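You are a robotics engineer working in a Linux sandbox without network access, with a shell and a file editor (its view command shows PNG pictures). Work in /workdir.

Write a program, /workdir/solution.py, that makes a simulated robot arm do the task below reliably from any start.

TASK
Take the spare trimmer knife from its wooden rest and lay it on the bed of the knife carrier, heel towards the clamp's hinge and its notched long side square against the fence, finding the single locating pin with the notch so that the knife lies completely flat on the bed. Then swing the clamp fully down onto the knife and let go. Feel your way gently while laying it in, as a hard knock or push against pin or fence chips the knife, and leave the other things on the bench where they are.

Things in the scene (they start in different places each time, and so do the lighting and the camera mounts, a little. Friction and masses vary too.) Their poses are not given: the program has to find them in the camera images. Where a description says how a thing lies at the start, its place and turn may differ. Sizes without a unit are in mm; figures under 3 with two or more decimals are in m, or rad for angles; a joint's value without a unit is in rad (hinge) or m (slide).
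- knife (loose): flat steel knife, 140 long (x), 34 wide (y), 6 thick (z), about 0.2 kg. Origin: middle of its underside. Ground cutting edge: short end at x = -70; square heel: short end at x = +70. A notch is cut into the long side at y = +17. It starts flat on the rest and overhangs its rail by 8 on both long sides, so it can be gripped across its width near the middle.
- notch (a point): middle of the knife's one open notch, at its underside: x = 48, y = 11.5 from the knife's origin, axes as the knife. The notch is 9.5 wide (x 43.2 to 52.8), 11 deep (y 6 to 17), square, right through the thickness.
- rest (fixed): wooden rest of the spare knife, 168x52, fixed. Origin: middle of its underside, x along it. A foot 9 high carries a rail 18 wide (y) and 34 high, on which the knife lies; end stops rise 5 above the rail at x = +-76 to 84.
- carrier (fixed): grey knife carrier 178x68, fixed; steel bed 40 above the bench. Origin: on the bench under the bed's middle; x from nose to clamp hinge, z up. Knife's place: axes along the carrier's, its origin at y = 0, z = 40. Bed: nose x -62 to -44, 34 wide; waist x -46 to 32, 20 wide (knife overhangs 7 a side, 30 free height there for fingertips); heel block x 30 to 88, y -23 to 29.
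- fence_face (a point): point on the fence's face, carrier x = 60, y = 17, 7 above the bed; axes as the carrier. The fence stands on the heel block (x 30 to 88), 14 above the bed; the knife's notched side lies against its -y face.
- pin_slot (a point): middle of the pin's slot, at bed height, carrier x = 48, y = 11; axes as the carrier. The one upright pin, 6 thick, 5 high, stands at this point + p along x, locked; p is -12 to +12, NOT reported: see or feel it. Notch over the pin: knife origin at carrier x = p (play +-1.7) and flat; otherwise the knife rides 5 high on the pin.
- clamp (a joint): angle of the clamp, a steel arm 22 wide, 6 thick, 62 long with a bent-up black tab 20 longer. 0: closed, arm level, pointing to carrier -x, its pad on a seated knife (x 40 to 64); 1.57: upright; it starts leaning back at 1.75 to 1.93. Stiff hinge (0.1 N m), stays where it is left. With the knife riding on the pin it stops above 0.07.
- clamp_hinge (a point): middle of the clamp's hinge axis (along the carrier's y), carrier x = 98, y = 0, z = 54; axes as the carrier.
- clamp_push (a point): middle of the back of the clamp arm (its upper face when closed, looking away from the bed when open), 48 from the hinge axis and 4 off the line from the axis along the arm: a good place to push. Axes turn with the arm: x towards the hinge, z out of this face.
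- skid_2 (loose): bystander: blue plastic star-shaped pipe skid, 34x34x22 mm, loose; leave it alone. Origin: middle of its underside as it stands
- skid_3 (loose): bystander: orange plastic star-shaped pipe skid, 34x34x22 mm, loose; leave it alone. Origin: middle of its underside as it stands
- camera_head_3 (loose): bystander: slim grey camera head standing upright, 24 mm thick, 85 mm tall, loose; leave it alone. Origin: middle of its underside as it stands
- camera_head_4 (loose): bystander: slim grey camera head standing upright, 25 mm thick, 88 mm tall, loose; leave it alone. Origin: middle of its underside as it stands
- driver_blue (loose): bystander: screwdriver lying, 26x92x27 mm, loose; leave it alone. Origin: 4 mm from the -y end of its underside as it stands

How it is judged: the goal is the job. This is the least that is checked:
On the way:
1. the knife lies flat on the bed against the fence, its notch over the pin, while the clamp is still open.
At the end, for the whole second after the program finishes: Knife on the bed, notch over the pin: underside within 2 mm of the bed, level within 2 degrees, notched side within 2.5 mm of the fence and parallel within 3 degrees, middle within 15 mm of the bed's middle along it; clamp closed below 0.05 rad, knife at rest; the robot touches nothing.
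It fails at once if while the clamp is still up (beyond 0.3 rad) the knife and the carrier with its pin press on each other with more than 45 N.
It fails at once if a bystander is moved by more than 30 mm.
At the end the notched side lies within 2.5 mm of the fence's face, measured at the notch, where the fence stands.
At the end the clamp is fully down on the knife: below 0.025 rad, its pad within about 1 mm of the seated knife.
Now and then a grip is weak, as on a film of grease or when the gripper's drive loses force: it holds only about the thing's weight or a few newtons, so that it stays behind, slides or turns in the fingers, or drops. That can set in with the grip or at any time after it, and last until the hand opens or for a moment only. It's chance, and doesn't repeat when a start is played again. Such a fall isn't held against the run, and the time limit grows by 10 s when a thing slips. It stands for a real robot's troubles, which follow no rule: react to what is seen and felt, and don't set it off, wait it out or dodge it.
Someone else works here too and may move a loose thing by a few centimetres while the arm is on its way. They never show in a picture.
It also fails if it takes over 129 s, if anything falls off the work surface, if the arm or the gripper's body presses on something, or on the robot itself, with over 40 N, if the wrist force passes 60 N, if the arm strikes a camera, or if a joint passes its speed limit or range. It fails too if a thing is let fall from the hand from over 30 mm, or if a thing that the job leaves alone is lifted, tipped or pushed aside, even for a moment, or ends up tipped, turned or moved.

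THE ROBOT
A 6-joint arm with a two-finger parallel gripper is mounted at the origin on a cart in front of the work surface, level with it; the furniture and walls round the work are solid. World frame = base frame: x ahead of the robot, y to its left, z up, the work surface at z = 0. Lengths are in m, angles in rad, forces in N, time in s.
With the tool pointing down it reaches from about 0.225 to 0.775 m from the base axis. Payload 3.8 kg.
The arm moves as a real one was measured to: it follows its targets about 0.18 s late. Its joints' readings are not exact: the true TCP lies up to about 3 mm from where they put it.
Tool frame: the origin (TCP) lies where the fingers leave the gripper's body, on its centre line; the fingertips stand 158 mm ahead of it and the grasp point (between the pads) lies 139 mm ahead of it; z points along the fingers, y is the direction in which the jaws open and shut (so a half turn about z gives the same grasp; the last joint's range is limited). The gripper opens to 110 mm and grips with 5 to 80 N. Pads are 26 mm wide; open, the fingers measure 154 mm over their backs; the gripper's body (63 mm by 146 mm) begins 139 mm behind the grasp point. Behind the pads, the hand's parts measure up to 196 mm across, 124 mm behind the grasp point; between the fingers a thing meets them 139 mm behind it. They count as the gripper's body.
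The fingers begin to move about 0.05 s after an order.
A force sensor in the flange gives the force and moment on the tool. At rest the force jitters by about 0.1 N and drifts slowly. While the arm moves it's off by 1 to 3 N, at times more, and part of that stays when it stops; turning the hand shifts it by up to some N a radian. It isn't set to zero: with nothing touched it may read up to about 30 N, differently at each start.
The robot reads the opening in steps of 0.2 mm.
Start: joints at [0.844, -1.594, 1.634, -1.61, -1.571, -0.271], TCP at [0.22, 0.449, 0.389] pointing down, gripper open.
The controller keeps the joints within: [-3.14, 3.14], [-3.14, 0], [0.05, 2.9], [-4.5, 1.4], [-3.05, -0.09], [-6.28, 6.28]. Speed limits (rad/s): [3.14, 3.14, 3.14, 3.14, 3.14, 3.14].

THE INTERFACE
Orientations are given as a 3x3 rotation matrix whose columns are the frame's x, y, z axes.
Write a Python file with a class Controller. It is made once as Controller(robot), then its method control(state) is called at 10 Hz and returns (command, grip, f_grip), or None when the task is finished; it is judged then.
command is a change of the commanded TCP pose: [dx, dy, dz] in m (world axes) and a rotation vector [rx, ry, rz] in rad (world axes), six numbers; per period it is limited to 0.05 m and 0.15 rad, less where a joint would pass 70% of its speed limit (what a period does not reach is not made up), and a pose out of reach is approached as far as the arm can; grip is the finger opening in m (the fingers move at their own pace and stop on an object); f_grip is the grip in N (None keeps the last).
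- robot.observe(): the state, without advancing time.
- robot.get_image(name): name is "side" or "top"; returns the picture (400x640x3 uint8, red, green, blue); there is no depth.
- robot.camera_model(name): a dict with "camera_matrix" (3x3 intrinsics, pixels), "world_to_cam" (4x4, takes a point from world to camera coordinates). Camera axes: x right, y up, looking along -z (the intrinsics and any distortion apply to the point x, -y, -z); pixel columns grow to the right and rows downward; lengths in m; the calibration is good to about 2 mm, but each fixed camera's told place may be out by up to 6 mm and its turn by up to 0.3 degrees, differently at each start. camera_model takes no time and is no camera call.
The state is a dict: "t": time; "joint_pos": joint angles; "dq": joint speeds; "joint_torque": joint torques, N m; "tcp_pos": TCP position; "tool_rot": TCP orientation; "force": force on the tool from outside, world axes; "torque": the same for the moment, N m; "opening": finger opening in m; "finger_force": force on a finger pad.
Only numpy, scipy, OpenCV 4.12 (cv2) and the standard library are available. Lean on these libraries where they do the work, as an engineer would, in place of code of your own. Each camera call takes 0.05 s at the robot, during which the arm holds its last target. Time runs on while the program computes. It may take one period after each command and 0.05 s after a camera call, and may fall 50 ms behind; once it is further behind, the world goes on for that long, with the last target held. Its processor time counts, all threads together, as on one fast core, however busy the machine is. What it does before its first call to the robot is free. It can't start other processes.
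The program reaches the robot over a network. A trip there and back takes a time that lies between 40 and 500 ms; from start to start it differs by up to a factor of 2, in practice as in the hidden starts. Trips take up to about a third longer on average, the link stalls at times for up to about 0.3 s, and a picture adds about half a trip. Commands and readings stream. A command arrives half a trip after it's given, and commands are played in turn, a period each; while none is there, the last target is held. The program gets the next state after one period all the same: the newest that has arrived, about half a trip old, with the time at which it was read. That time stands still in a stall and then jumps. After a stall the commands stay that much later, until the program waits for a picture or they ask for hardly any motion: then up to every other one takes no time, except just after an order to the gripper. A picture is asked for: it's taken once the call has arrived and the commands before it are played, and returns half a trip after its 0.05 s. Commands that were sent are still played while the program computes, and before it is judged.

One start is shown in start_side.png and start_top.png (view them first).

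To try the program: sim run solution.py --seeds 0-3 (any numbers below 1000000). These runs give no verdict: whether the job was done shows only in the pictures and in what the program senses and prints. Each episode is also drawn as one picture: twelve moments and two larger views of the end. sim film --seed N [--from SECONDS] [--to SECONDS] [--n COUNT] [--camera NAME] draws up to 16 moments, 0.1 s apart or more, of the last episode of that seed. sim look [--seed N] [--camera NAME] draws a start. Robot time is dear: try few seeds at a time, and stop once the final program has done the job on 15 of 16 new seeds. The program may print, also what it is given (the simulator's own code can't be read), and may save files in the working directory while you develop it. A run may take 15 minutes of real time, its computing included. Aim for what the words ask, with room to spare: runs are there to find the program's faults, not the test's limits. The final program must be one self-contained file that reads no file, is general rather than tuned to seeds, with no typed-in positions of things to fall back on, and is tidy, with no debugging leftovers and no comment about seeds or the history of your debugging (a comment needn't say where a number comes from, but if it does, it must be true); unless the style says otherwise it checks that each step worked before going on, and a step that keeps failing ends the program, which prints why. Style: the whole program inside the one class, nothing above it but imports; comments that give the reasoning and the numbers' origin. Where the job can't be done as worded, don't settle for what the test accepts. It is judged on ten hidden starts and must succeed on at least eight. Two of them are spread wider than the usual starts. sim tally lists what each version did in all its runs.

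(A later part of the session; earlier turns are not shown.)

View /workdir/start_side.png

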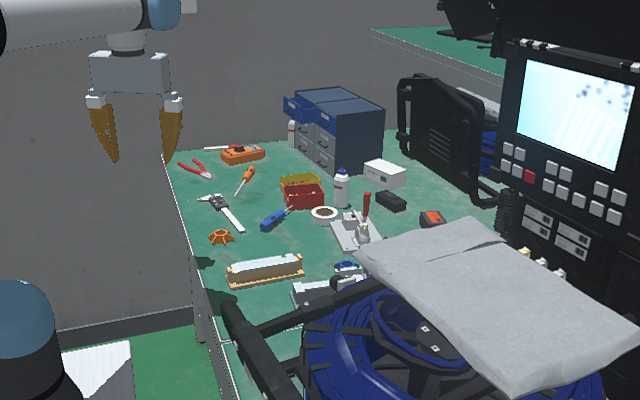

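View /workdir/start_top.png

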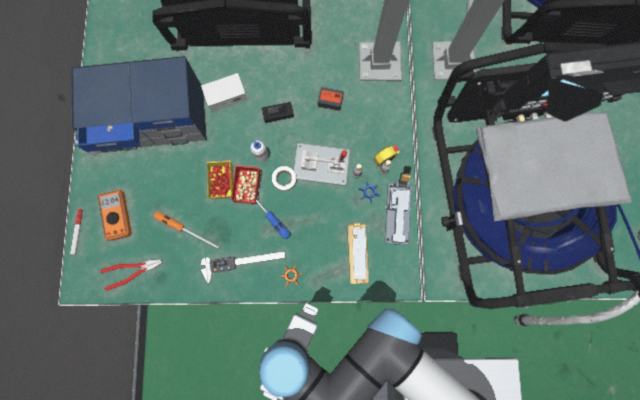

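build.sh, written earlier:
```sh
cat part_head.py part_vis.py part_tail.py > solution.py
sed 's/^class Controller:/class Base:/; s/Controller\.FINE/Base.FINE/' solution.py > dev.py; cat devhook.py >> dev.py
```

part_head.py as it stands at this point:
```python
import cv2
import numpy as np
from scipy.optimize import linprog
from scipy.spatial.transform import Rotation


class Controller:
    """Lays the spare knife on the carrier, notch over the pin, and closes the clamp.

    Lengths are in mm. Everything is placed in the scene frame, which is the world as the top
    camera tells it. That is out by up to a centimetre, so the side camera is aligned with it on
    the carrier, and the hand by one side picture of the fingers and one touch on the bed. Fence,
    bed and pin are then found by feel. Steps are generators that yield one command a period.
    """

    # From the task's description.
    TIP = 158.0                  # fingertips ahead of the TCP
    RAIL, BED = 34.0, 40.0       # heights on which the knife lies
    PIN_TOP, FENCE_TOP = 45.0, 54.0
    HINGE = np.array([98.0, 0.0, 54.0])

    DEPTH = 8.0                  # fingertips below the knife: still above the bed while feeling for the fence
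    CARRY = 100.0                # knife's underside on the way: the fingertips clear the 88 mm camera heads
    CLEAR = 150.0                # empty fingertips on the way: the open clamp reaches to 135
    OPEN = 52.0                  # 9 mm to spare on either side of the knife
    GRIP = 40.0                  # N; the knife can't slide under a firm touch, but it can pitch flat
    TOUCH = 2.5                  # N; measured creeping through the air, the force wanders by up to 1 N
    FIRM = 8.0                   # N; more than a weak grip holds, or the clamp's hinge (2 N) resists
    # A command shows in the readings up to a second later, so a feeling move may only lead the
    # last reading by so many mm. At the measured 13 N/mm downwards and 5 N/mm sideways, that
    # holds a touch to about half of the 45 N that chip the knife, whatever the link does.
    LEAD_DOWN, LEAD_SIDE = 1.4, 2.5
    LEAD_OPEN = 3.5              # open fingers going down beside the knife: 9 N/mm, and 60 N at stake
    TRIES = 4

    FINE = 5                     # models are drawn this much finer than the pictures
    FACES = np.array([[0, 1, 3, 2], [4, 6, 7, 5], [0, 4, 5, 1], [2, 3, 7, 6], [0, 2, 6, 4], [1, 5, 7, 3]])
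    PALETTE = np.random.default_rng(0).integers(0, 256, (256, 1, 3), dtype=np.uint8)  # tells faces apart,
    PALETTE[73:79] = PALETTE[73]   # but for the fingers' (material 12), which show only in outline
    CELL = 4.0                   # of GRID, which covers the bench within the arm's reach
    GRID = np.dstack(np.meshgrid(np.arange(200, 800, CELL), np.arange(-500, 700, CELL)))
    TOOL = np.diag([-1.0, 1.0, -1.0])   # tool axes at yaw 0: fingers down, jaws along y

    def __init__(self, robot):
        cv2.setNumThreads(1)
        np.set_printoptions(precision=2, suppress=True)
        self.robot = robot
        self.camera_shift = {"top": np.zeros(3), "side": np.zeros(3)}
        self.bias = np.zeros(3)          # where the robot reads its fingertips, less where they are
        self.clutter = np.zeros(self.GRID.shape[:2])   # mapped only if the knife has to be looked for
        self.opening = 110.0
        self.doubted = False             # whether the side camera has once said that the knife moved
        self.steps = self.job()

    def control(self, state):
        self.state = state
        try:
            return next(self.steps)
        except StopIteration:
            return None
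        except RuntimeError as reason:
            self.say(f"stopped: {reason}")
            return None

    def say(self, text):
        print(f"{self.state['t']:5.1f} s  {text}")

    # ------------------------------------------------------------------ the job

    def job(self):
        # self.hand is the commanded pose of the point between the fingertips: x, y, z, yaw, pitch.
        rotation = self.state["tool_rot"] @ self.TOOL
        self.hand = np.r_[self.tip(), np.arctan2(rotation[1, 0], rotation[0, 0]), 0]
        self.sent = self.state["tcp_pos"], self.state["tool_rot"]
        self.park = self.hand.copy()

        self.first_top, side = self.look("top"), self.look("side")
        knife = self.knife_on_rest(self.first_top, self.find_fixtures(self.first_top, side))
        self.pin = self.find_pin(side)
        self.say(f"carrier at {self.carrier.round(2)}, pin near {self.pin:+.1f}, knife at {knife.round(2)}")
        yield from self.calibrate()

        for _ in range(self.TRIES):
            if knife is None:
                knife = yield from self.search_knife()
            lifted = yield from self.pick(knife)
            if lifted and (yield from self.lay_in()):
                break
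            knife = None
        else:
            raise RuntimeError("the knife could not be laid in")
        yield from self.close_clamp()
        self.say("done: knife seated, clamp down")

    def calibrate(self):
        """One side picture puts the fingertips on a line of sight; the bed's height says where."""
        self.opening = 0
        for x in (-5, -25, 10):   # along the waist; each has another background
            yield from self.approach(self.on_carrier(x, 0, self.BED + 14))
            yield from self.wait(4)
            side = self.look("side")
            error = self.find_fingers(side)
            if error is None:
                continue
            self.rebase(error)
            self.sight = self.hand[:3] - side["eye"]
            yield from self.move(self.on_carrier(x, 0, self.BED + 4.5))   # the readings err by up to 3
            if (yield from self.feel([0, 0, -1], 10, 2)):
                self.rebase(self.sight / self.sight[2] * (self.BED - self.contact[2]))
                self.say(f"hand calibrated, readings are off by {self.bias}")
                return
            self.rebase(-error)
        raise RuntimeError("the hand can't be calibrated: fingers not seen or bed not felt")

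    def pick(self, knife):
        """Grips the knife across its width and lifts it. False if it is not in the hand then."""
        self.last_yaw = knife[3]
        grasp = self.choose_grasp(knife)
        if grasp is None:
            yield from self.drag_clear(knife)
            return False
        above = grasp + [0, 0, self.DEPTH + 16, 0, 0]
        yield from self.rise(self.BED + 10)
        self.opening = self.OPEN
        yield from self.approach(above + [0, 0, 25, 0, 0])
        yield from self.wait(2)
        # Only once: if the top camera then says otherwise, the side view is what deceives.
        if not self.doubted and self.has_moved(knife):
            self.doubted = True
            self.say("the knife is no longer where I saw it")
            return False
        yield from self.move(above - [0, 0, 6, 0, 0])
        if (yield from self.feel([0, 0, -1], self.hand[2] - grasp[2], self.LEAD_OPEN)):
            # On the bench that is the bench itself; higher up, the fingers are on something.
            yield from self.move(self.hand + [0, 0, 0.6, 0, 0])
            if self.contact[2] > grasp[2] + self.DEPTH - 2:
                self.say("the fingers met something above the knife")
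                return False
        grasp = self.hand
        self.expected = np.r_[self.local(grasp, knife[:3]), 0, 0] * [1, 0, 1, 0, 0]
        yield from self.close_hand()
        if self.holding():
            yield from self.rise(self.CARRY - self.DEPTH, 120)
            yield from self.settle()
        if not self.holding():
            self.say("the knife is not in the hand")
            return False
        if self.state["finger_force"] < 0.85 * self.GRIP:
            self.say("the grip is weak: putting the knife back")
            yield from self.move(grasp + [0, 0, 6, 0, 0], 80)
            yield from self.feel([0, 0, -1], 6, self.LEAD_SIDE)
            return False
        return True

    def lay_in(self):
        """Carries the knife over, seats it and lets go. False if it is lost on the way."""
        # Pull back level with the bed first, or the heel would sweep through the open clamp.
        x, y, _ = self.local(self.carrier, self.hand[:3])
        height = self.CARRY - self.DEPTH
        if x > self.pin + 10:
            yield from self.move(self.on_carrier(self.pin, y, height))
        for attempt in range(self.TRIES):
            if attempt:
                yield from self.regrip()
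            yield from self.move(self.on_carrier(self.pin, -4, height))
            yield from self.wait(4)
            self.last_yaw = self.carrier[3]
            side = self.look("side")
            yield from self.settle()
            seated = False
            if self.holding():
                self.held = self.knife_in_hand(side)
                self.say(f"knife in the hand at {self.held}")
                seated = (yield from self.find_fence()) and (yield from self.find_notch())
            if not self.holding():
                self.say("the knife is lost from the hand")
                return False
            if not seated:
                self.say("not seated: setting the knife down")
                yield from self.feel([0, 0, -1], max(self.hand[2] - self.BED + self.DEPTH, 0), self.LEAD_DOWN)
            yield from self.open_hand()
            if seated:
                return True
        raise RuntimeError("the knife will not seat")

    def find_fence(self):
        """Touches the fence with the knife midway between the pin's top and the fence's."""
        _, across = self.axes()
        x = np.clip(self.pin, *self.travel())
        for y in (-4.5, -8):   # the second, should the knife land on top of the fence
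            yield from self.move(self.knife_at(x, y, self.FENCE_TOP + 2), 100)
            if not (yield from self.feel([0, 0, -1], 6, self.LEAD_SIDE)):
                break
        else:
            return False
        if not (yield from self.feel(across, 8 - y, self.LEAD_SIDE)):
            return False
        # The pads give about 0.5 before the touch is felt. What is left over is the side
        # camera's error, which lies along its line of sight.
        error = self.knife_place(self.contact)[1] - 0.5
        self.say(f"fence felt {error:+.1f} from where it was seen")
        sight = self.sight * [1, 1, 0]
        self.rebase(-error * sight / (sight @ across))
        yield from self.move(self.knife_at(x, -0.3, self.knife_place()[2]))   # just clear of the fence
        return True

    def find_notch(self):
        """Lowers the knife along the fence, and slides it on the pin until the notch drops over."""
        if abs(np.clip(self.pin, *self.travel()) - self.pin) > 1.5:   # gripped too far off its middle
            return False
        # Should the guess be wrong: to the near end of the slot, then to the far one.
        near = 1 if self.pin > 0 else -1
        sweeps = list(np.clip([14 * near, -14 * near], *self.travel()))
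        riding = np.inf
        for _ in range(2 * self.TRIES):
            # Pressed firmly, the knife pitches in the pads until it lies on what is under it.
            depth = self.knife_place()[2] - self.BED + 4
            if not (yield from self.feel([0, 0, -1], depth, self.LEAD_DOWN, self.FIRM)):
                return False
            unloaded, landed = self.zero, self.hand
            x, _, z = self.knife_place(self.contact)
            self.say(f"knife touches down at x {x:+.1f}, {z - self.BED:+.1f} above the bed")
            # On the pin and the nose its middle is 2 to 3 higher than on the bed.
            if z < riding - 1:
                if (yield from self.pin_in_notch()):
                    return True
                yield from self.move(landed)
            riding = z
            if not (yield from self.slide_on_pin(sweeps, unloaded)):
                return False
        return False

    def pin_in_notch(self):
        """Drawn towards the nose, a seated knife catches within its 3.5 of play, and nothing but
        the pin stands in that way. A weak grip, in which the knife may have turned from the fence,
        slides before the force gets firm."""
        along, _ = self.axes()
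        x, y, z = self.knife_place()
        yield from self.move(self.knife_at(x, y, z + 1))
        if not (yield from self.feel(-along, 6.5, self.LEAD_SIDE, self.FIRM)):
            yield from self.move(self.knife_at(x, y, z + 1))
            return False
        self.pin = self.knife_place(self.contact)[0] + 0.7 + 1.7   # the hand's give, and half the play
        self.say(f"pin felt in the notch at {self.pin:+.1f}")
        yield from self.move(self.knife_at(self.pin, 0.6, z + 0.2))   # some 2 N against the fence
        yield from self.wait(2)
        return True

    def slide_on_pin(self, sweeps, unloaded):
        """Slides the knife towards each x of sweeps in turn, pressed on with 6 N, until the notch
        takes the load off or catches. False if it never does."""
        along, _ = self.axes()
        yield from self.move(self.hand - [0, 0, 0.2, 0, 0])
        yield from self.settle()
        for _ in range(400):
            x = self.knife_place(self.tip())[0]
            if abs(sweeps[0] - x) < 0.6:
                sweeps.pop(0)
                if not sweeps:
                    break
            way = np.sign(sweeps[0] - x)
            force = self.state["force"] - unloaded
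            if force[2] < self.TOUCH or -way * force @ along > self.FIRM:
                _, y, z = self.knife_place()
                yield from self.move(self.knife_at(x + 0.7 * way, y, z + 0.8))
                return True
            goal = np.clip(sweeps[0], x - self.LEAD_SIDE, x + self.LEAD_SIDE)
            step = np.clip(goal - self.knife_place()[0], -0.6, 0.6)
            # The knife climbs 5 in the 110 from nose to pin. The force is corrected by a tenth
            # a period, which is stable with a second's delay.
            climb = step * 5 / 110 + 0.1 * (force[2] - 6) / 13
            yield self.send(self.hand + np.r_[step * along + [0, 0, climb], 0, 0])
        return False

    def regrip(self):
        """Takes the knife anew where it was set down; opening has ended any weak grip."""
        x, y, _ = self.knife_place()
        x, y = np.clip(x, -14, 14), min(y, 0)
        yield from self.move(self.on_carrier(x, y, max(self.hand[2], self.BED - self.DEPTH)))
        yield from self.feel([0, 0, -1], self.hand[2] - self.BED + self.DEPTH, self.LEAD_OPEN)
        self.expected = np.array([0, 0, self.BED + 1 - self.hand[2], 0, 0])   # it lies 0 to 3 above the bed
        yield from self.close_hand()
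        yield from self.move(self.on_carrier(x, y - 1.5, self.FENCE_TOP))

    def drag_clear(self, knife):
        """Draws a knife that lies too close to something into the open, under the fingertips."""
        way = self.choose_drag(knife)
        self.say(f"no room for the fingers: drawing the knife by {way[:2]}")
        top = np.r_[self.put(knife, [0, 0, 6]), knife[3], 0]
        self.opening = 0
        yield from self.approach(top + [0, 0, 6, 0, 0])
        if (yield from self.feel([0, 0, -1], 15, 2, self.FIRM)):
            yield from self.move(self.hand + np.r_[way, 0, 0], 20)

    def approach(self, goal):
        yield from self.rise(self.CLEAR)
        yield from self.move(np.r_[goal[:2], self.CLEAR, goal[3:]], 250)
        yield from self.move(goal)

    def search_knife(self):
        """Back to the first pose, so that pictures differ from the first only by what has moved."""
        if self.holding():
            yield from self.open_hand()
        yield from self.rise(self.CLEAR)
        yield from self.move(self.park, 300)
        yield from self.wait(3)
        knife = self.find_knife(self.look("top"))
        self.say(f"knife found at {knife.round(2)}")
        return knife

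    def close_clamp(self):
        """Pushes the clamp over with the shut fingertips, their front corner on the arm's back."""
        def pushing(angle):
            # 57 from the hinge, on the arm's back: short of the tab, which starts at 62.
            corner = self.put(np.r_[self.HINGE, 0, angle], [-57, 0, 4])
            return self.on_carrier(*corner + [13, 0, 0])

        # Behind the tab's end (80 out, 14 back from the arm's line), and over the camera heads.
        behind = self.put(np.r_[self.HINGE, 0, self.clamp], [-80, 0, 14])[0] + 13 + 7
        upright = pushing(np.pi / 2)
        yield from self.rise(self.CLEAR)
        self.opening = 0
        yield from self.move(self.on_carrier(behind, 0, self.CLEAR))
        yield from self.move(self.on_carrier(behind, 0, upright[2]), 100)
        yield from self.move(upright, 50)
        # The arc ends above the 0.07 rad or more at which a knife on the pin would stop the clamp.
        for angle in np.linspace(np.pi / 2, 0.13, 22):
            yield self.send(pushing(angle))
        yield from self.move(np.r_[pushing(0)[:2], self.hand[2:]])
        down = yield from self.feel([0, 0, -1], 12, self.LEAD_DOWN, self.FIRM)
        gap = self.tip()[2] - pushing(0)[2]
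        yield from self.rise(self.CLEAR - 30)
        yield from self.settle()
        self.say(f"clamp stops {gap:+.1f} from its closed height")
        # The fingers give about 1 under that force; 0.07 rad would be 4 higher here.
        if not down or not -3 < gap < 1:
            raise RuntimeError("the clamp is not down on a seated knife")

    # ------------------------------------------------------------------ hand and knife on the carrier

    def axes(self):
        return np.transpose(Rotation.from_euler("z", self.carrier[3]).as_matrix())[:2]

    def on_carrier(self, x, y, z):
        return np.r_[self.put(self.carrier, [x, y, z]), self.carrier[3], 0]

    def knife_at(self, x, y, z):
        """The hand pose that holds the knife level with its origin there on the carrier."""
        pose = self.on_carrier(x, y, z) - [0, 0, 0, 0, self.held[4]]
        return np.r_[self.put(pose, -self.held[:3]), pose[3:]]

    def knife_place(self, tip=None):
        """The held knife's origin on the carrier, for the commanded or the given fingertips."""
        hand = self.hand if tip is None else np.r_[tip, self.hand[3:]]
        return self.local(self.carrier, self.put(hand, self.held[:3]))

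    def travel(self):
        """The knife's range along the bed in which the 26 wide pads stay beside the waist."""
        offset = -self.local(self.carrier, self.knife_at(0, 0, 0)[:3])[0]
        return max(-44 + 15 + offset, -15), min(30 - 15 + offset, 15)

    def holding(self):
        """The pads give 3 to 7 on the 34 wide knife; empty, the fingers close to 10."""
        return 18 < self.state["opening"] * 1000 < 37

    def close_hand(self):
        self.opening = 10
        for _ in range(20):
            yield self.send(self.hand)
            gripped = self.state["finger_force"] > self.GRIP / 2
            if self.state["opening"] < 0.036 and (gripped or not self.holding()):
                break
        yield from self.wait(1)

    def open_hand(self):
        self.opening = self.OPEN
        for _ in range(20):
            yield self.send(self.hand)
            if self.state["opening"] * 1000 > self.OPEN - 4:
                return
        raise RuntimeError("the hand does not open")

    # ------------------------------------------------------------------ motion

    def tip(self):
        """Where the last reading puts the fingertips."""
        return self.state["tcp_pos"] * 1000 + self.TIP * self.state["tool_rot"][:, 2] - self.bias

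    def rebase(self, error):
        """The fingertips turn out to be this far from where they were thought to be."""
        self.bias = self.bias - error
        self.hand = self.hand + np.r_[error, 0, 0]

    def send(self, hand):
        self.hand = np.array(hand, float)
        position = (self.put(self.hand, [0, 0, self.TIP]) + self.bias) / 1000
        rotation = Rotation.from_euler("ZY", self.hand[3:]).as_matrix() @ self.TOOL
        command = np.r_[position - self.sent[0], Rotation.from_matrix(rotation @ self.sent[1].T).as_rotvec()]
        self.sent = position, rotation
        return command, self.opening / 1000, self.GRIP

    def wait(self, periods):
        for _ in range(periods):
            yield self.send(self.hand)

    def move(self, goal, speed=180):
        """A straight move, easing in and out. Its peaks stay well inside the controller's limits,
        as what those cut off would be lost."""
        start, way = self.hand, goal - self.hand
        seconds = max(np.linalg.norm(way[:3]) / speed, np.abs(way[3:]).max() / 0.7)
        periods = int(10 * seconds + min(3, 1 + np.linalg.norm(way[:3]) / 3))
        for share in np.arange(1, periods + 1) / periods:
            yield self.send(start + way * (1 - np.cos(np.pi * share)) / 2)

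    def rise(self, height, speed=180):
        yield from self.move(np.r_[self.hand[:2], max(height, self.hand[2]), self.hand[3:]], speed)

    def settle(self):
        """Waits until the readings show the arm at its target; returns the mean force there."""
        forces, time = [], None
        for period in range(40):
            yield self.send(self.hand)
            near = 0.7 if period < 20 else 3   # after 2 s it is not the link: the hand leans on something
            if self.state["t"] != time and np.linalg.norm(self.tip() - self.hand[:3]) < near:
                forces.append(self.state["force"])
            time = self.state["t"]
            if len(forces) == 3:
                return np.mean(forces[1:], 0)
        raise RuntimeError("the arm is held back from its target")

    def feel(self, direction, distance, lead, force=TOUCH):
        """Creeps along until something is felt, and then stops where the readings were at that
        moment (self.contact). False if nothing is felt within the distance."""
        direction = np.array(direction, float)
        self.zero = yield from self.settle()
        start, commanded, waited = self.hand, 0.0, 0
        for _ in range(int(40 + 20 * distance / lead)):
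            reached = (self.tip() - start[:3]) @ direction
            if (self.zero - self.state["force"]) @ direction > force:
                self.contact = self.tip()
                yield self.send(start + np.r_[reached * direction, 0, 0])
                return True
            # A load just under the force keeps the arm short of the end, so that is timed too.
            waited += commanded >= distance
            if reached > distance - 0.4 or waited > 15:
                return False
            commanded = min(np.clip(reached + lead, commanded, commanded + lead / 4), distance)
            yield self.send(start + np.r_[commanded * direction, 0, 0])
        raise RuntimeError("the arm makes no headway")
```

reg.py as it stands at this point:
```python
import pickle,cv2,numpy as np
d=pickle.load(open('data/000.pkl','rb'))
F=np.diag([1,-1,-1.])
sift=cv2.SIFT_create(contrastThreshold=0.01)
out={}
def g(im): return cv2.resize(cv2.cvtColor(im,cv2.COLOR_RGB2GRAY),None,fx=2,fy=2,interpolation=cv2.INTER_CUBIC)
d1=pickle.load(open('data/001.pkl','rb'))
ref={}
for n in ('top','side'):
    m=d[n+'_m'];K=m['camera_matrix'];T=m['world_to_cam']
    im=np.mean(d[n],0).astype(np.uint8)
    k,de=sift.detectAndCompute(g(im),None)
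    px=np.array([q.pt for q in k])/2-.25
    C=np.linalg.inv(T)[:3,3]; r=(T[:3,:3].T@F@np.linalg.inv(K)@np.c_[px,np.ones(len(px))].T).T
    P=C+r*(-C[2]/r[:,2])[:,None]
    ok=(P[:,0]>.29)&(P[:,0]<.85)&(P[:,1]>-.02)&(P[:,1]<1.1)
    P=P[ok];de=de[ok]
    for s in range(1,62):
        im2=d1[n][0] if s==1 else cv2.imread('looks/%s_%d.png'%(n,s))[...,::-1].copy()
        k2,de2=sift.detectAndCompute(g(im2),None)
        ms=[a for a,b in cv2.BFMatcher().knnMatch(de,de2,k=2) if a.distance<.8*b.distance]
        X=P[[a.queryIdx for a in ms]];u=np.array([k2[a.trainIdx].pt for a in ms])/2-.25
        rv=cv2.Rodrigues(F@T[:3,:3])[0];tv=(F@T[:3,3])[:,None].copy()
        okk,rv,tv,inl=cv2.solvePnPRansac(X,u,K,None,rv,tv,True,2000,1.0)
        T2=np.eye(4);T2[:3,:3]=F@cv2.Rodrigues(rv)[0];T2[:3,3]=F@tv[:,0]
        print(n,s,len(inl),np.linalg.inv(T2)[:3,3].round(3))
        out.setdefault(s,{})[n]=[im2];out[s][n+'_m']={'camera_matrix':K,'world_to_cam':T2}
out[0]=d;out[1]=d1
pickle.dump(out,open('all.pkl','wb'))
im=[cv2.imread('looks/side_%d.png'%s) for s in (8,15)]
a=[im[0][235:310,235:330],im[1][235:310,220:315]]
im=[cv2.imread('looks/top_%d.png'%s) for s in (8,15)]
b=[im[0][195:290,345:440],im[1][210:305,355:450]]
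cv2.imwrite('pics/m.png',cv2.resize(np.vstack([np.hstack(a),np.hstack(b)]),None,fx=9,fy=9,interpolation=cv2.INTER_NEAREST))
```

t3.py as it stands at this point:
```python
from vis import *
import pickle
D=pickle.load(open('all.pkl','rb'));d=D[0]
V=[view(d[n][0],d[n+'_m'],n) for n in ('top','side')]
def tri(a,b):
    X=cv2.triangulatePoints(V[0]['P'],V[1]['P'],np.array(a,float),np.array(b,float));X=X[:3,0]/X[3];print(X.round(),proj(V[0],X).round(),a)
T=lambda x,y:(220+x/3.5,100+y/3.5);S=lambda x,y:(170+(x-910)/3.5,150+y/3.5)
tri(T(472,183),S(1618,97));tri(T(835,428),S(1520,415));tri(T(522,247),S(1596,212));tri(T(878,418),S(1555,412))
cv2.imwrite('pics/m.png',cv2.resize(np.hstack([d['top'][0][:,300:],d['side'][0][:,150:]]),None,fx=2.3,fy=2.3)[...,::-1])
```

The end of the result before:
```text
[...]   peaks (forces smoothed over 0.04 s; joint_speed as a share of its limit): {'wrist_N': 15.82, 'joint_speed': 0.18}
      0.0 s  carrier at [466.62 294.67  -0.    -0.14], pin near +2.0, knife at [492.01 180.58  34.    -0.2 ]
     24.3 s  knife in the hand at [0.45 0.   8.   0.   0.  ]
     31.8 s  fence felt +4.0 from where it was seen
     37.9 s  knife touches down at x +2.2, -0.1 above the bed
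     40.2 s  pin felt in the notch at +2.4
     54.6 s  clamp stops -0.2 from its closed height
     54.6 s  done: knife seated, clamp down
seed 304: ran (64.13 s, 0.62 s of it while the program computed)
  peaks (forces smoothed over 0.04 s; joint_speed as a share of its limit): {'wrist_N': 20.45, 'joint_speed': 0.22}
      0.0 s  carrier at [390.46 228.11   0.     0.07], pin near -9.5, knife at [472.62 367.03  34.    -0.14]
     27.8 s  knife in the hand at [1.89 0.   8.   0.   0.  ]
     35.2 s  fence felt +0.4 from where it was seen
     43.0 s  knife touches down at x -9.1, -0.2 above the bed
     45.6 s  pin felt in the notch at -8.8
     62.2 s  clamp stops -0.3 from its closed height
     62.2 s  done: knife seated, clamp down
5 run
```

```bash
cd /workdir; sim run solution.py --seeds 305-310 | tee -a r3.txt | grep -v "drawn\|printed\|calibrated\|carrier at"
```

```text
seed 305: ran (60.05 s, 1.14 s of it while the program computed)
  peaks (forces smoothed over 0.04 s; joint_speed as a share of its limit): {'wrist_N': 15.84, 'joint_speed': 0.21}
     25.7 s  knife in the hand at [1.58 0.   8.   0.   0.  ]
     33.2 s  fence felt +2.2 from where it was seen
     40.3 s  knife touches down at x -11.3, -0.1 above the bed
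     42.4 s  pin felt in the notch at -9.8
     58.3 s  clamp stops -0.5 from its closed height
     58.3 s  done: knife seated, clamp down
seed 306: ran (65.1 s, 1.2 s of it while the program computed)
  peaks (forces smoothed over 0.04 s; joint_speed as a share of its limit): {'wrist_N': 16.4, 'joint_speed': 0.33}
     28.6 s  knife in the hand at [2.82 0.   8.   0.   0.  ]
     36.0 s  fence felt +0.0 from where it was seen
     43.9 s  knife touches down at x +11.4, -0.1 above the bed
     46.3 s  pin felt in the notch at +13.1
     63.1 s  clamp stops -0.6 from its closed height
     63.1 s  done: knife seated, clamp down
seed 307: ran (64.82 s, 1.41 s of it while the program computed)
  peaks (forces smoothed over 0.04 s; joint_speed as a share of its limit): {'wrist_N': 18.26, 'joint_speed': 0.21}
     28.8 s  knife in the hand at [-0.87  0.    8.    0.    0.  ]
     35.8 s  fence felt -1.9 from where it was seen
     43.7 s  knife touches down at x -9.8, -0.2 above the bed
     46.0 s  pin felt in the notch at -8.6
     62.9 s  clamp stops -0.5 from its closed height
     62.9 s  done: knife seated, clamp down
seed 308: ran (66.14 s, 1.52 s of it while the program computed)
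  peaks (forces smoothed over 0.04 s; joint_speed as a share of its limit): {'wrist_N': 17.06, 'joint_speed': 0.28}
     28.2 s  knife in the hand at [2.01 0.   8.   0.   0.  ]
     37.0 s  fence felt +3.7 from where it was seen
     44.6 s  knife touches down at x -0.3, -0.1 above the bed
     47.6 s  pin felt in the notch at -0.4
     64.2 s  clamp stops -0.4 from its closed height
     64.2 s  done: knife seated, clamp down
seed 309: ran (65.11 s, 1.42 s of it while the program computed)
  peaks (forces smoothed over 0.04 s; joint_speed as a share of its limit): {'wrist_N': 19.09, 'joint_speed': 0.34}
     29.0 s  knife in the hand at [0.13 0.   8.   0.   0.  ]
     36.0 s  fence felt -1.6 from where it was seen
     43.8 s  knife touches down at x +4.4, -0.3 above the bed
     46.9 s  pin felt in the notch at +3.1
     63.2 s  clamp stops -0.6 from its closed height
     63.2 s  done: knife seated, clamp down
seed 310: stopped at 139.01 s: out of time (139.01 s, 2.3 s of it while the program computed)
  peaks (forces smoothed over 0.04 s; joint_speed as a share of its limit): {'wrist_N': 16.05, 'joint_speed': 0.21}
     25.9 s  the grip is weak: putting the knife back
     34.0 s  knife found at [415.83 282.7   34.     0.4    0.    -0.  ]
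     47.9 s  the grip is weak: putting the knife back
     55.6 s  knife found at [415.82 282.56  34.     0.4    0.    -0.  ]
     72.6 s  knife in the hand at [-0.62  0.    8.    0.    0.  ]
     79.7 s  fence felt -0.6 from where it was seen
     88.6 s  knife touches down at x -3.2, -1.4 above the bed
    101.2 s  not seated: setting the knife down
    108.5 s  knife in the hand at [2.7 0.  9.  0.  0. ]
    116.0 s  fence felt +0.5 from where it was seen
    123.7 s  knife touches down at x -3.4, +0.6 above the bed
    127.2 s  pin felt in the notch at -5.6
6 run
```

```bash
cd /workdir; python3 - <<'E'
def rep(a,b):
    global s
    assert s.count(a)==1,a
    s=s.replace(a,b)
s=open('part_head.py').read()
a=s.index("        yield from self.close_hand()\n        if self.holding():\n            yield from self.rise(self.CARRY");b=s.index("    def lay_in")
s=s[:a]+'''        yield from self.lift()
        if self.holding() and self.weak():
            # Only once: should it be weak again, the knife gets a fresh grip on the carrier.
            self.say("the grip is weak: putting the knife back for a fresh one")
            yield from self.move(grasp + [0, 0, 4, 0, 0], 80)
            yield from self.feel([0, 0, -1], 4, self.LEAD_SIDE)
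            yield from self.open_hand()
            yield from self.move(grasp)
            yield from self.wait(2)
            yield from self.lift()
        if not self.holding():
            self.say("the knife is not in the hand")
        return self.holding()

    def lift(self):
        yield from self.close_hand()
        if self.holding():
            yield from self.rise(self.CARRY - self.DEPTH, 120)
            yield from self.settle()

'''+s[b:]
rep('''            # On the pin and the nose its middle''','''            if z < self.BED - 1 or self.weak():   # it has slid up the pads, or is about to
                return False
            # On the pin and the nose its middle''')
rep('''    def close_hand(self):''','''    def weak(self):
        """A sound grip reads its full force."""
        return self.state["finger_force"] < 0.85 * self.GRIP

    def close_hand(self):''')
open('part_head.py','w').write(s)
E
cat >> devhook.py <<'E'
FAKE=0
_ctl=Controller.control
def ctl(s,st):
    if FAKE:
        s.n=getattr(s,'n',0); h=.018<st['opening']<.037 and st['finger_force']>20
        if getattr(s,'h',False) and st['opening']>.045: s.n+=1; s.h=False
        if h: s.h=True
        if h and s.n<FAKE: st=dict(st,finger_force=29.)
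    return _ctl(s,st)
Controller.control=ctl
E
sh build.sh; sed 's/^FAKE=0/FAKE=2/' dev.py > dev_a.py; sim run dev_a.py --seeds 310 | grep -v "drawn\|printed"
```

```text
seed 310: ran (94.91 s, 1.12 s of it while the program computed)
  peaks (forces smoothed over 0.04 s; joint_speed as a share of its limit): {'wrist_N': 14.19, 'joint_speed': 0.22}
      0.0 s  carrier at [536.16 157.37   0.     0.11], pin near -3.5, knife at [415.86 283.17  34.     0.4 ]
     11.7 s  hand calibrated, readings are off by [-2.42 -0.91 -2.28]
     24.9 s  the grip is weak: putting the knife back for a fresh one
     35.2 s  knife in the hand at [-0.33  0.    8.    0.    0.  ]
     42.5 s  fence felt -0.0 from where it was seen
     50.6 s  knife touches down at x -3.2, -0.3 above the bed
     50.6 s  not seated: setting the knife down
     55.9 s  knife in the hand at [0.34 0.   9.   0.   0.  ]
     63.4 s  fence felt +0.1 from where it was seen
     70.7 s  knife touches down at x -3.3, +0.7 above the bed
     74.0 s  pin felt in the notch at -5.1
     91.5 s  clamp stops -1.6 from its closed height
     91.5 s  done: knife seated, clamp down
    logs/028.pkl
1 run
```

```bash
cd /workdir; md5sum solution.py; sim run solution.py --seeds 400-405 | tee r4.txt | grep -v "drawn\|printed\|calibrated\|carrier at"
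```

```text
973c92acd90f12e9da0527c806fbcd9c  solution.py
seed 400: ran (55.31 s, 0.73 s of it while the program computed)
  peaks (forces smoothed over 0.04 s; joint_speed as a share of its limit): {'wrist_N': 15.63, 'joint_speed': 0.21}
     23.7 s  knife in the hand at [0.17 0.   8.   0.   0.  ]
     30.0 s  fence felt +1.2 from where it was seen
     36.2 s  knife touches down at x -10.3, -0.2 above the bed
     38.8 s  pin felt in the notch at -11.1
     53.6 s  clamp stops -0.5 from its closed height
     53.6 s  done: knife seated, clamp down
seed 401: ran (56.28 s, 0.92 s of it while the program computed)
  peaks (forces smoothed over 0.04 s; joint_speed as a share of its limit): {'wrist_N': 16.45, 'joint_speed': 0.18}
     22.9 s  knife in the hand at [1.06 0.   8.   0.   0.  ]
     30.3 s  fence felt +3.7 from where it was seen
     36.9 s  knife touches down at x +11.7, -0.1 above the bed
     39.4 s  pin felt in the notch at +11.4
     54.5 s  clamp stops -0.5 from its closed height
     54.5 s  done: knife seated, clamp down
seed 402: ran (105.08 s, 1.17 s of it while the program computed)
  peaks (forces smoothed over 0.04 s; joint_speed as a share of its limit): {'wrist_N': 16.89, 'joint_speed': 0.18}
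     22.9 s  knife in the hand at [0.19 0.   8.   0.   0.  ]
     29.2 s  fence felt +1.2 from where it was seen
     33.0 s  knife touches down at x +7.2, +5.2 above the bed
     49.9 s  not seated: setting the knife down
     58.3 s  knife in the hand at [0.56 0.   9.   0.   0.  ]
     64.3 s  fence felt +0.2 from where it was seen
     70.7 s  knife touches down at x +7.2, -1.3 above the bed
     70.7 s  not seated: setting the knife down
     75.5 s  knife in the hand at [-0.24  0.    9.    0.    0.  ]
     81.4 s  fence felt -0.1 from where it was seen
     86.9 s  knife touches down at x +7.2, +0.7 above the bed
     89.0 s  pin felt in the notch at +7.4
    103.3 s  clamp stops -1.6 from its closed height
    103.3 s  done: knife seated, clamp down
seed 403: ran (57.17 s, 1.62 s of it while the program computed)
  peaks (forces smoothed over 0.04 s; joint_speed as a share of its limit): {'wrist_N': 15.3, 'joint_speed': 0.19}
     24.7 s  knife in the hand at [2.09 0.   8.   0.   0.  ]
     31.8 s  fence felt +2.9 from where it was seen
     38.3 s  knife touches down at x +8.3, -0.2 above the bed
     40.8 s  pin felt in the notch at +8.3
     55.4 s  clamp stops -0.4 from its closed height
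     55.4 s  done: knife seated, clamp down
seed 404: ran (57.83 s, 0.53 s of it while the program computed)
  peaks (forces smoothed over 0.04 s; joint_speed as a share of its limit): {'wrist_N': 16.23, 'joint_speed': 0.22}
     25.5 s  knife in the hand at [1.6 0.  8.  0.  0. ]
     31.3 s  fence felt -2.6 from where it was seen
     38.4 s  knife touches down at x -10.2, -0.2 above the bed
     40.4 s  pin felt in the notch at -8.6
     56.0 s  clamp stops -0.3 from its closed height
     56.0 s  done: knife seated, clamp down
seed 405: ran (57.14 s, 0.94 s of it while the program computed)
  peaks (forces smoothed over 0.04 s; joint_speed as a share of its limit): {'wrist_N': 16.74, 'joint_speed': 0.22}
     24.4 s  knife in the hand at [1.82 0.   8.   0.   0.  ]
     31.5 s  fence felt +2.0 from where it was seen
     38.1 s  knife touches down at x -2.8, -0.2 above the bed
     40.2 s  pin felt in the notch at -2.0
     55.4 s  clamp stops -0.6 from its closed height
     55.4 s  done: knife seated, clamp down
6 run
```

```bash
cd /workdir; sim run solution.py --seeds 406-410 | tee -a r4.txt | grep -v "drawn\|printed\|calibrated\|carrier at"; sim run solution.py --seeds 411-415 | tee -a r4.txt | grep -v "drawn\|printed\|calibrated\|carrier at"
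```

```text
seed 406: ran (66.73 s, 0.64 s of it while the program computed)
  peaks (forces smoothed over 0.04 s; joint_speed as a share of its limit): {'wrist_N': 20.74, 'joint_speed': 0.21}
     27.9 s  knife in the hand at [1.25 0.   8.   0.   0.  ]
     36.7 s  fence felt +2.5 from where it was seen
     44.5 s  knife touches down at x -0.8, -0.2 above the bed
     47.9 s  pin felt in the notch at -2.5
     64.7 s  clamp stops -0.5 from its closed height
     64.7 s  done: knife seated, clamp down
seed 407: ran (62.29 s, 0.67 s of it while the program computed)
  peaks (forces smoothed over 0.04 s; joint_speed as a share of its limit): {'wrist_N': 17.86, 'joint_speed': 0.18}
     26.2 s  knife in the hand at [1.6 0.  8.  0.  0. ]
     34.5 s  fence felt +3.2 from where it was seen
     41.8 s  knife touches down at x +3.7, -0.2 above the bed
     44.6 s  pin felt in the notch at +3.6
     60.4 s  clamp stops -0.5 from its closed height
     60.4 s  done: knife seated, clamp down
seed 408: ran (79.71 s, 0.88 s of it while the program computed)
  peaks (forces smoothed over 0.04 s; joint_speed as a share of its limit): {'wrist_N': 18.45, 'joint_speed': 0.17}
     26.2 s  knife in the hand at [0.19 0.   8.   0.   0.  ]
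     33.3 s  fence felt +0.1 from where it was seen
     40.9 s  knife touches down at x -7.2, -1.3 above the bed
     40.9 s  not seated: setting the knife down
     46.2 s  knife in the hand at [-0.47  0.    9.    0.    0.  ]
     53.0 s  fence felt +0.2 from where it was seen
     59.5 s  knife touches down at x -7.3, +0.6 above the bed
     62.1 s  pin felt in the notch at -8.1
     78.0 s  clamp stops -1.3 from its closed height
     78.0 s  done: knife seated, clamp down
seed 409: ran (55.14 s, 1.18 s of it while the program computed)
  peaks (forces smoothed over 0.04 s; joint_speed as a share of its limit): {'wrist_N': 16.87, 'joint_speed': 0.21}
     24.2 s  knife in the hand at [0.05 0.   8.   0.   0.  ]
     30.6 s  fence felt +0.7 from where it was seen
     36.6 s  knife touches down at x +2.2, -0.1 above the bed
     39.0 s  pin felt in the notch at +2.1
     53.4 s  clamp stops -0.5 from its closed height
     53.4 s  done: knife seated, clamp down
seed 410: ran (60.75 s, 1.31 s of it while the program computed)
  peaks (forces smoothed over 0.04 s; joint_speed as a share of its limit): {'wrist_N': 16.68, 'joint_speed': 0.3}
     26.4 s  knife in the hand at [0.55 0.   8.   0.   0.  ]
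     33.4 s  fence felt +2.0 from where it was seen
     40.4 s  knife touches down at x -4.8, -0.1 above the bed
     43.1 s  pin felt in the notch at -5.0
     58.9 s  clamp stops -0.5 from its closed height
     58.9 s  done: knife seated, clamp down
5 run
seed 411: ran (63.41 s, 1.18 s of it while the program computed)
  peaks (forces smoothed over 0.04 s; joint_speed as a share of its limit): {'wrist_N': 18.43, 'joint_speed': 0.21}
     27.9 s  knife in the hand at [0.02 0.   8.   0.   0.  ]
     34.9 s  fence felt -1.3 from where it was seen
     42.8 s  knife touches down at x +6.2, -0.2 above the bed
     45.0 s  pin felt in the notch at +7.2
     61.5 s  clamp stops -0.5 from its closed height
     61.5 s  done: knife seated, clamp down
seed 412: ran (54.67 s, 0.7 s of it while the program computed)
  peaks (forces smoothed over 0.04 s; joint_speed as a share of its limit): {'wrist_N': 14.35, 'joint_speed': 0.33}
     23.8 s  knife in the hand at [-0.15  0.    8.    0.    0.  ]
     29.1 s  fence felt -3.1 from where it was seen
     35.6 s  knife touches down at x +7.2, -0.2 above the bed
     38.0 s  pin felt in the notch at +7.0
     52.8 s  clamp stops -0.6 from its closed height
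     52.8 s  done: knife seated, clamp down
seed 413: ran (63.86 s, 0.67 s of it while the program computed)
  peaks (forces smoothed over 0.04 s; joint_speed as a share of its limit): {'wrist_N': 18.85, 'joint_speed': 0.17}
     27.6 s  knife in the hand at [0.02 0.   8.   0.   0.  ]
     35.4 s  fence felt +0.2 from where it was seen
     43.2 s  knife touches down at x +9.7, -0.2 above the bed
     45.7 s  pin felt in the notch at +10.5
     61.9 s  clamp stops -0.4 from its closed height
     61.9 s  done: knife seated, clamp down
seed 414: ran (57.03 s, 1.07 s of it while the program computed)
  peaks (forces smoothed over 0.04 s; joint_speed as a share of its limit): {'wrist_N': 21.52, 'joint_speed': 0.37}
     24.8 s  knife in the hand at [-0.16  0.    8.    0.    0.  ]
     31.5 s  fence felt +0.1 from where it was seen
     38.1 s  knife touches down at x +3.7, -0.1 above the bed
     40.7 s  pin felt in the notch at +3.3
     55.3 s  clamp stops -0.6 from its closed height
     55.3 s  done: knife seated, clamp down
seed 415: ran (62.81 s, 0.75 s of it while the program computed)
  peaks (forces smoothed over 0.04 s; joint_speed as a share of its limit): {'wrist_N': 16.26, 'joint_speed': 0.2}
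     27.1 s  knife in the hand at [0.14 0.   8.   0.   0.  ]
     34.4 s  fence felt +1.2 from where it was seen
     41.6 s  knife touches down at x -10.3, -0.1 above the bed
     44.4 s  pin felt in the notch at -10.3
     61.0 s  clamp stops -0.7 from its closed height
     61.0 s  done: knife seated, clamp down
5 run
```

```bash
cd /workdir; python3 - <<'E'
import cv2,glob,re,numpy as np
txt=open('r4.txt').read();T=[]
import pickle
m=pickle.load(open('data/000.pkl','rb'))['side_m']
for s in range(400,416):
    f=glob.glob('pics/film_*_%d.png'%s)[-1];im=cv2.imread(f)[675:,600:]
    x,y=map(float,re.search(r'seed %d: .*?carrier at \[\s*([\d.]+)\s+([\d.]+)'%s,txt,re.S).groups())
    p=m['world_to_cam']@[x/1e3+.02,y/1e3,.04,1];u=m['camera_matrix']@(p[:3]*[1,-1,-1]);u=u[:2]/u[2]
    c=((u[0]-320)*1.125+300,u[1]*1.125)
    a=cv2.resize(cv2.getRectSubPix(im,(160,110),c),None,fx=3,fy=3,interpolation=cv2.INTER_CUBIC);a=cv2.convertScaleAbs(a,alpha=1.5)
    cv2.putText(a,str(s),(3,22),0,.8,(0,255,255),2);T.append(a)
cv2.imwrite('pics/m.png',np.vstack([np.hstack(T[i:i+4]) for i in range(0,16,4)]))
E
sim tally; md5sum solution.py; grep -n "seed\|DBG\|open(" solution.py; awk 'length>115' solution.py; python3 -m pyflakes solution.py 2>&1 | head -3
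```

View /workdir/pics/m.png

```text
versions 1-10: 21 runs
version 11, dev_a.py: 2 runs, on seeds 17-18; peak wrist force 19 N, highest fall 42 mm, largest shift of a thing to be left alone 0 mm
version 12, dev_b.py: 3 runs, on seeds 19-21; peak wrist force 20 N, highest fall 69 mm, largest shift of a thing to be left alone 0 mm
version 13, dev_a.py: 1 runs, on seeds 22; peak wrist force 44 N, highest fall 4 mm, largest shift of a thing to be left alone 0 mm
version 14, dev_b.py: 2 runs, on seeds 23-24; peak wrist force 15 N, highest fall 25 mm, largest shift of a thing to be left alone 0 mm
version 15, solution.py: 1 runs, on seeds 24; peak wrist force 16 N, highest fall 0 mm, largest shift of a thing to be left alone 0 mm
version 16, solution.py: 10 runs, on seeds 100-109; peak wrist force 19 N, highest fall 0 mm, largest shift of a thing to be left alone 0 mm
version 17, dev_a.py: 1 runs, on seeds 106; peak wrist force 16 N, highest fall 0 mm, largest shift of a thing to be left alone 0 mm
version 18, solution.py: 6 runs, on seeds 106,200-204; peak wrist force 41 N, highest fall 12 mm, largest shift of a thing to be left alone 0 mm
version 19, dev_a.py: 1 runs, on seeds 200; peak wrist force 16 N, highest fall 0 mm, largest shift of a thing to be left alone 0 mm
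version 20, solution.py: 13 runs, on seeds 106,200,300-310; peak wrist force 20 N, highest fall 0 mm, largest shift of a thing to be left alone 0 mm
version 21, dev_a.py: 1 runs, on seeds 310; peak wrist force 14 N, highest fall 0 mm, largest shift of a thing to be left alone 0 mm
version 22, solution.py as it stands: 16 runs, on seeds 400-415; peak wrist force 22 N, highest fall 0 mm, largest shift of a thing to be left alone 0 mm
973c92acd90f12e9da0527c806fbcd9c  solution.py
```

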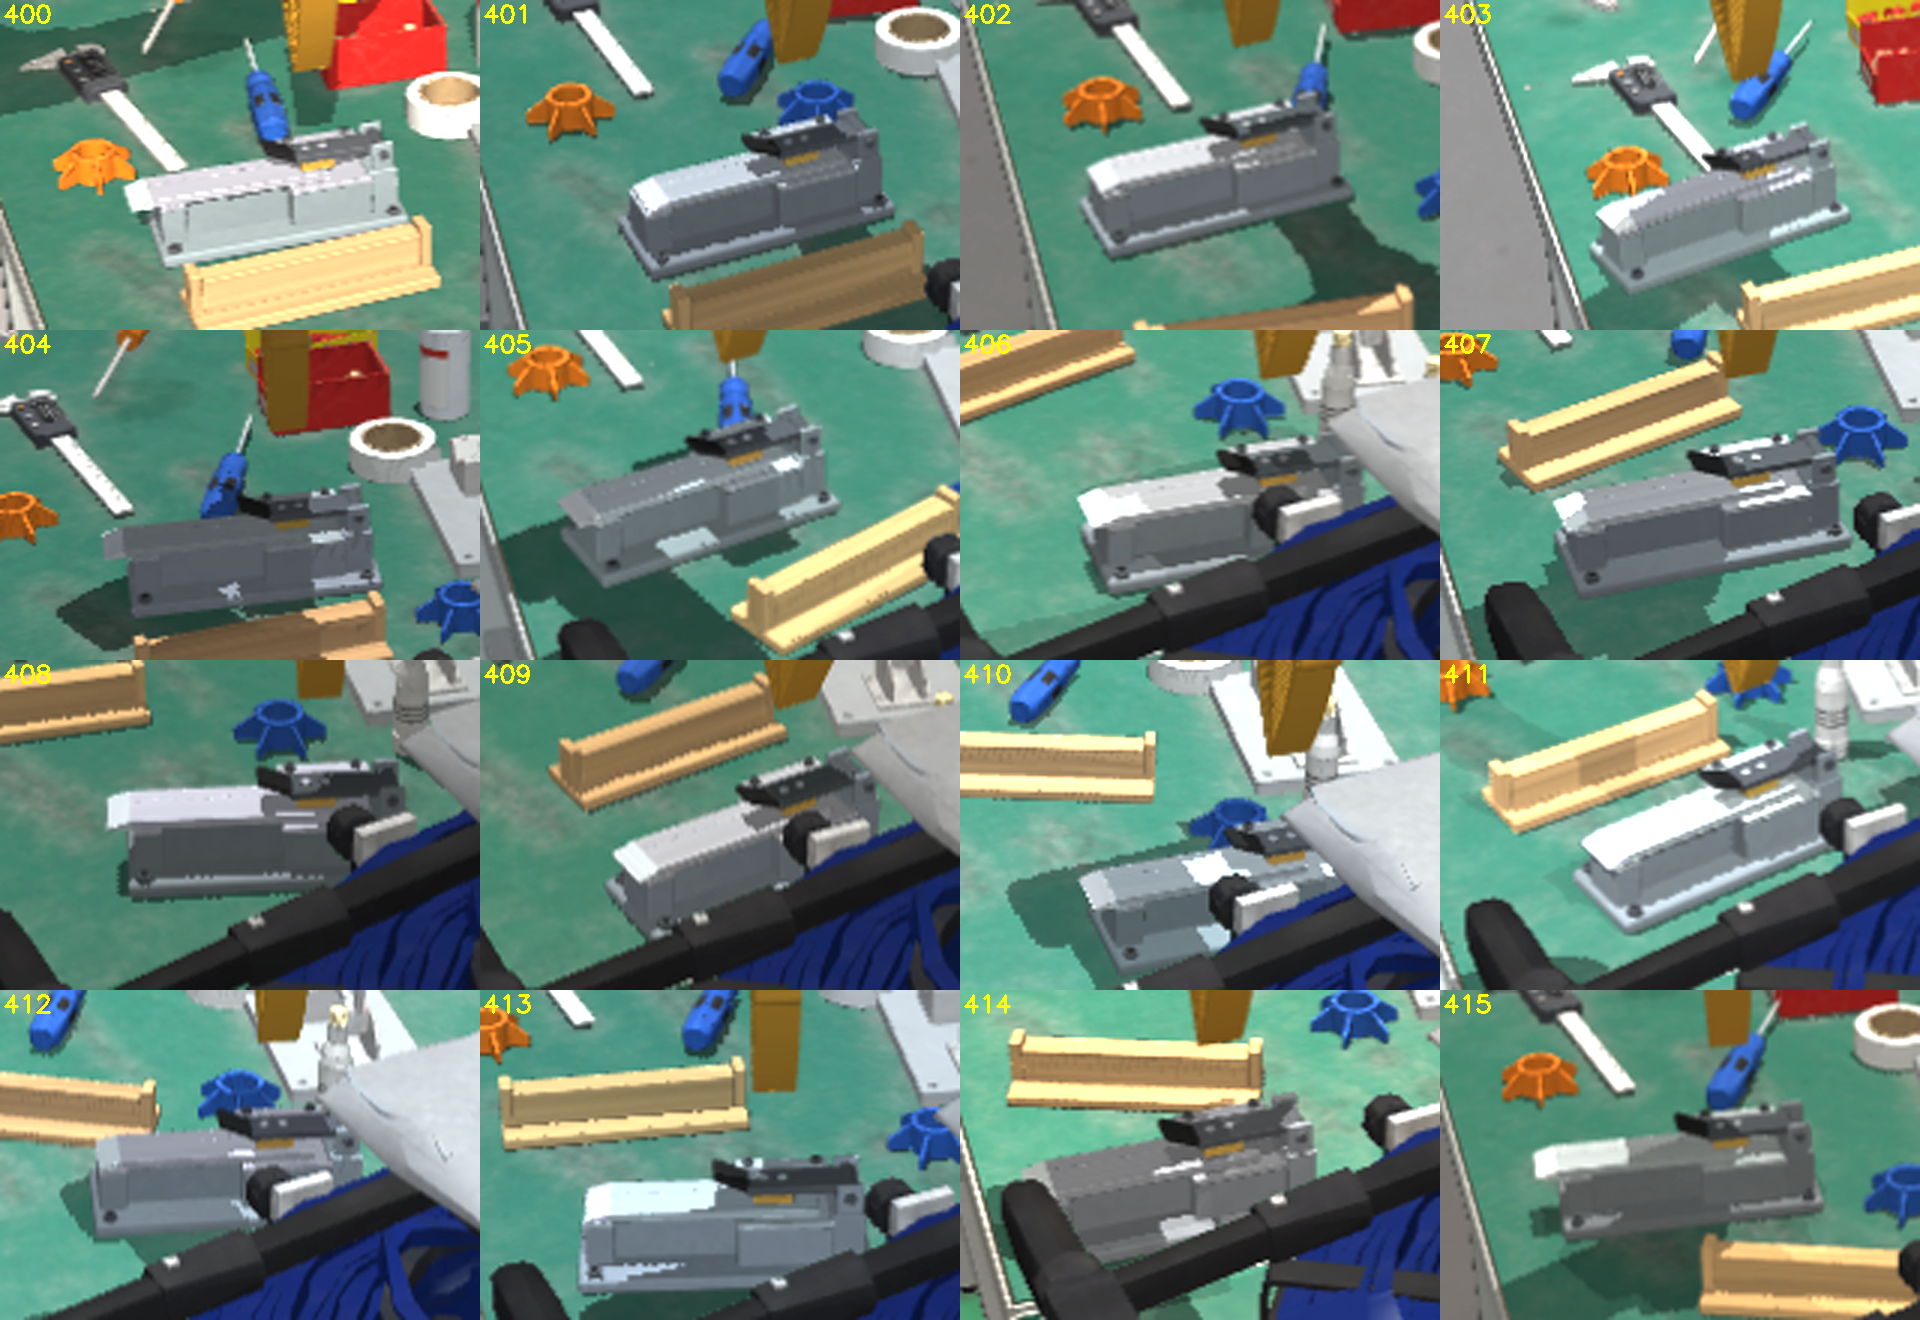

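```bash
cd /workdir && md5sum solution.py && python3 -m py_compile solution.py && echo ok; sim tally | tail -40
```

```text
973c92acd90f12e9da0527c806fbcd9c  solution.py
ok
versions 1-10: 21 runs
version 11, dev_a.py: 2 runs, on seeds 17-18; peak wrist force 19 N, highest fall 42 mm, largest shift of a thing to be left alone 0 mm
version 12, dev_b.py: 3 runs, on seeds 19-21; peak wrist force 20 N, highest fall 69 mm, largest shift of a thing to be left alone 0 mm
version 13, dev_a.py: 1 runs, on seeds 22; peak wrist force 44 N, highest fall 4 mm, largest shift of a thing to be left alone 0 mm
version 14, dev_b.py: 2 runs, on seeds 23-24; peak wrist force 15 N, highest fall 25 mm, largest shift of a thing to be left alone 0 mm
version 15, solution.py: 1 runs, on seeds 24; peak wrist force 16 N, highest fall 0 mm, largest shift of a thing to be left alone 0 mm
version 16, solution.py: 10 runs, on seeds 100-109; peak wrist force 19 N, highest fall 0 mm, largest shift of a thing to be left alone 0 mm
version 17, dev_a.py: 1 runs, on seeds 106; peak wrist force 16 N, highest fall 0 mm, largest shift of a thing to be left alone 0 mm
version 18, solution.py: 6 runs, on seeds 106,200-204; peak wrist force 41 N, highest fall 12 mm, largest shift of a thing to be left alone 0 mm
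version 19, dev_a.py: 1 runs, on seeds 200; peak wrist force 16 N, highest fall 0 mm, largest shift of a thing to be left alone 0 mm
version 20, solution.py: 13 runs, on seeds 106,200,300-310; peak wrist force 20 N, highest fall 0 mm, largest shift of a thing to be left alone 0 mm
version 21, dev_a.py: 1 runs, on seeds 310; peak wrist force 14 N, highest fall 0 mm, largest shift of a thing to be left alone 0 mm
version 22, solution.py as it stands: 16 runs, on seeds 400-415; peak wrist force 22 N, highest fall 0 mm, largest shift of a thing to be left alone 0 mm
```

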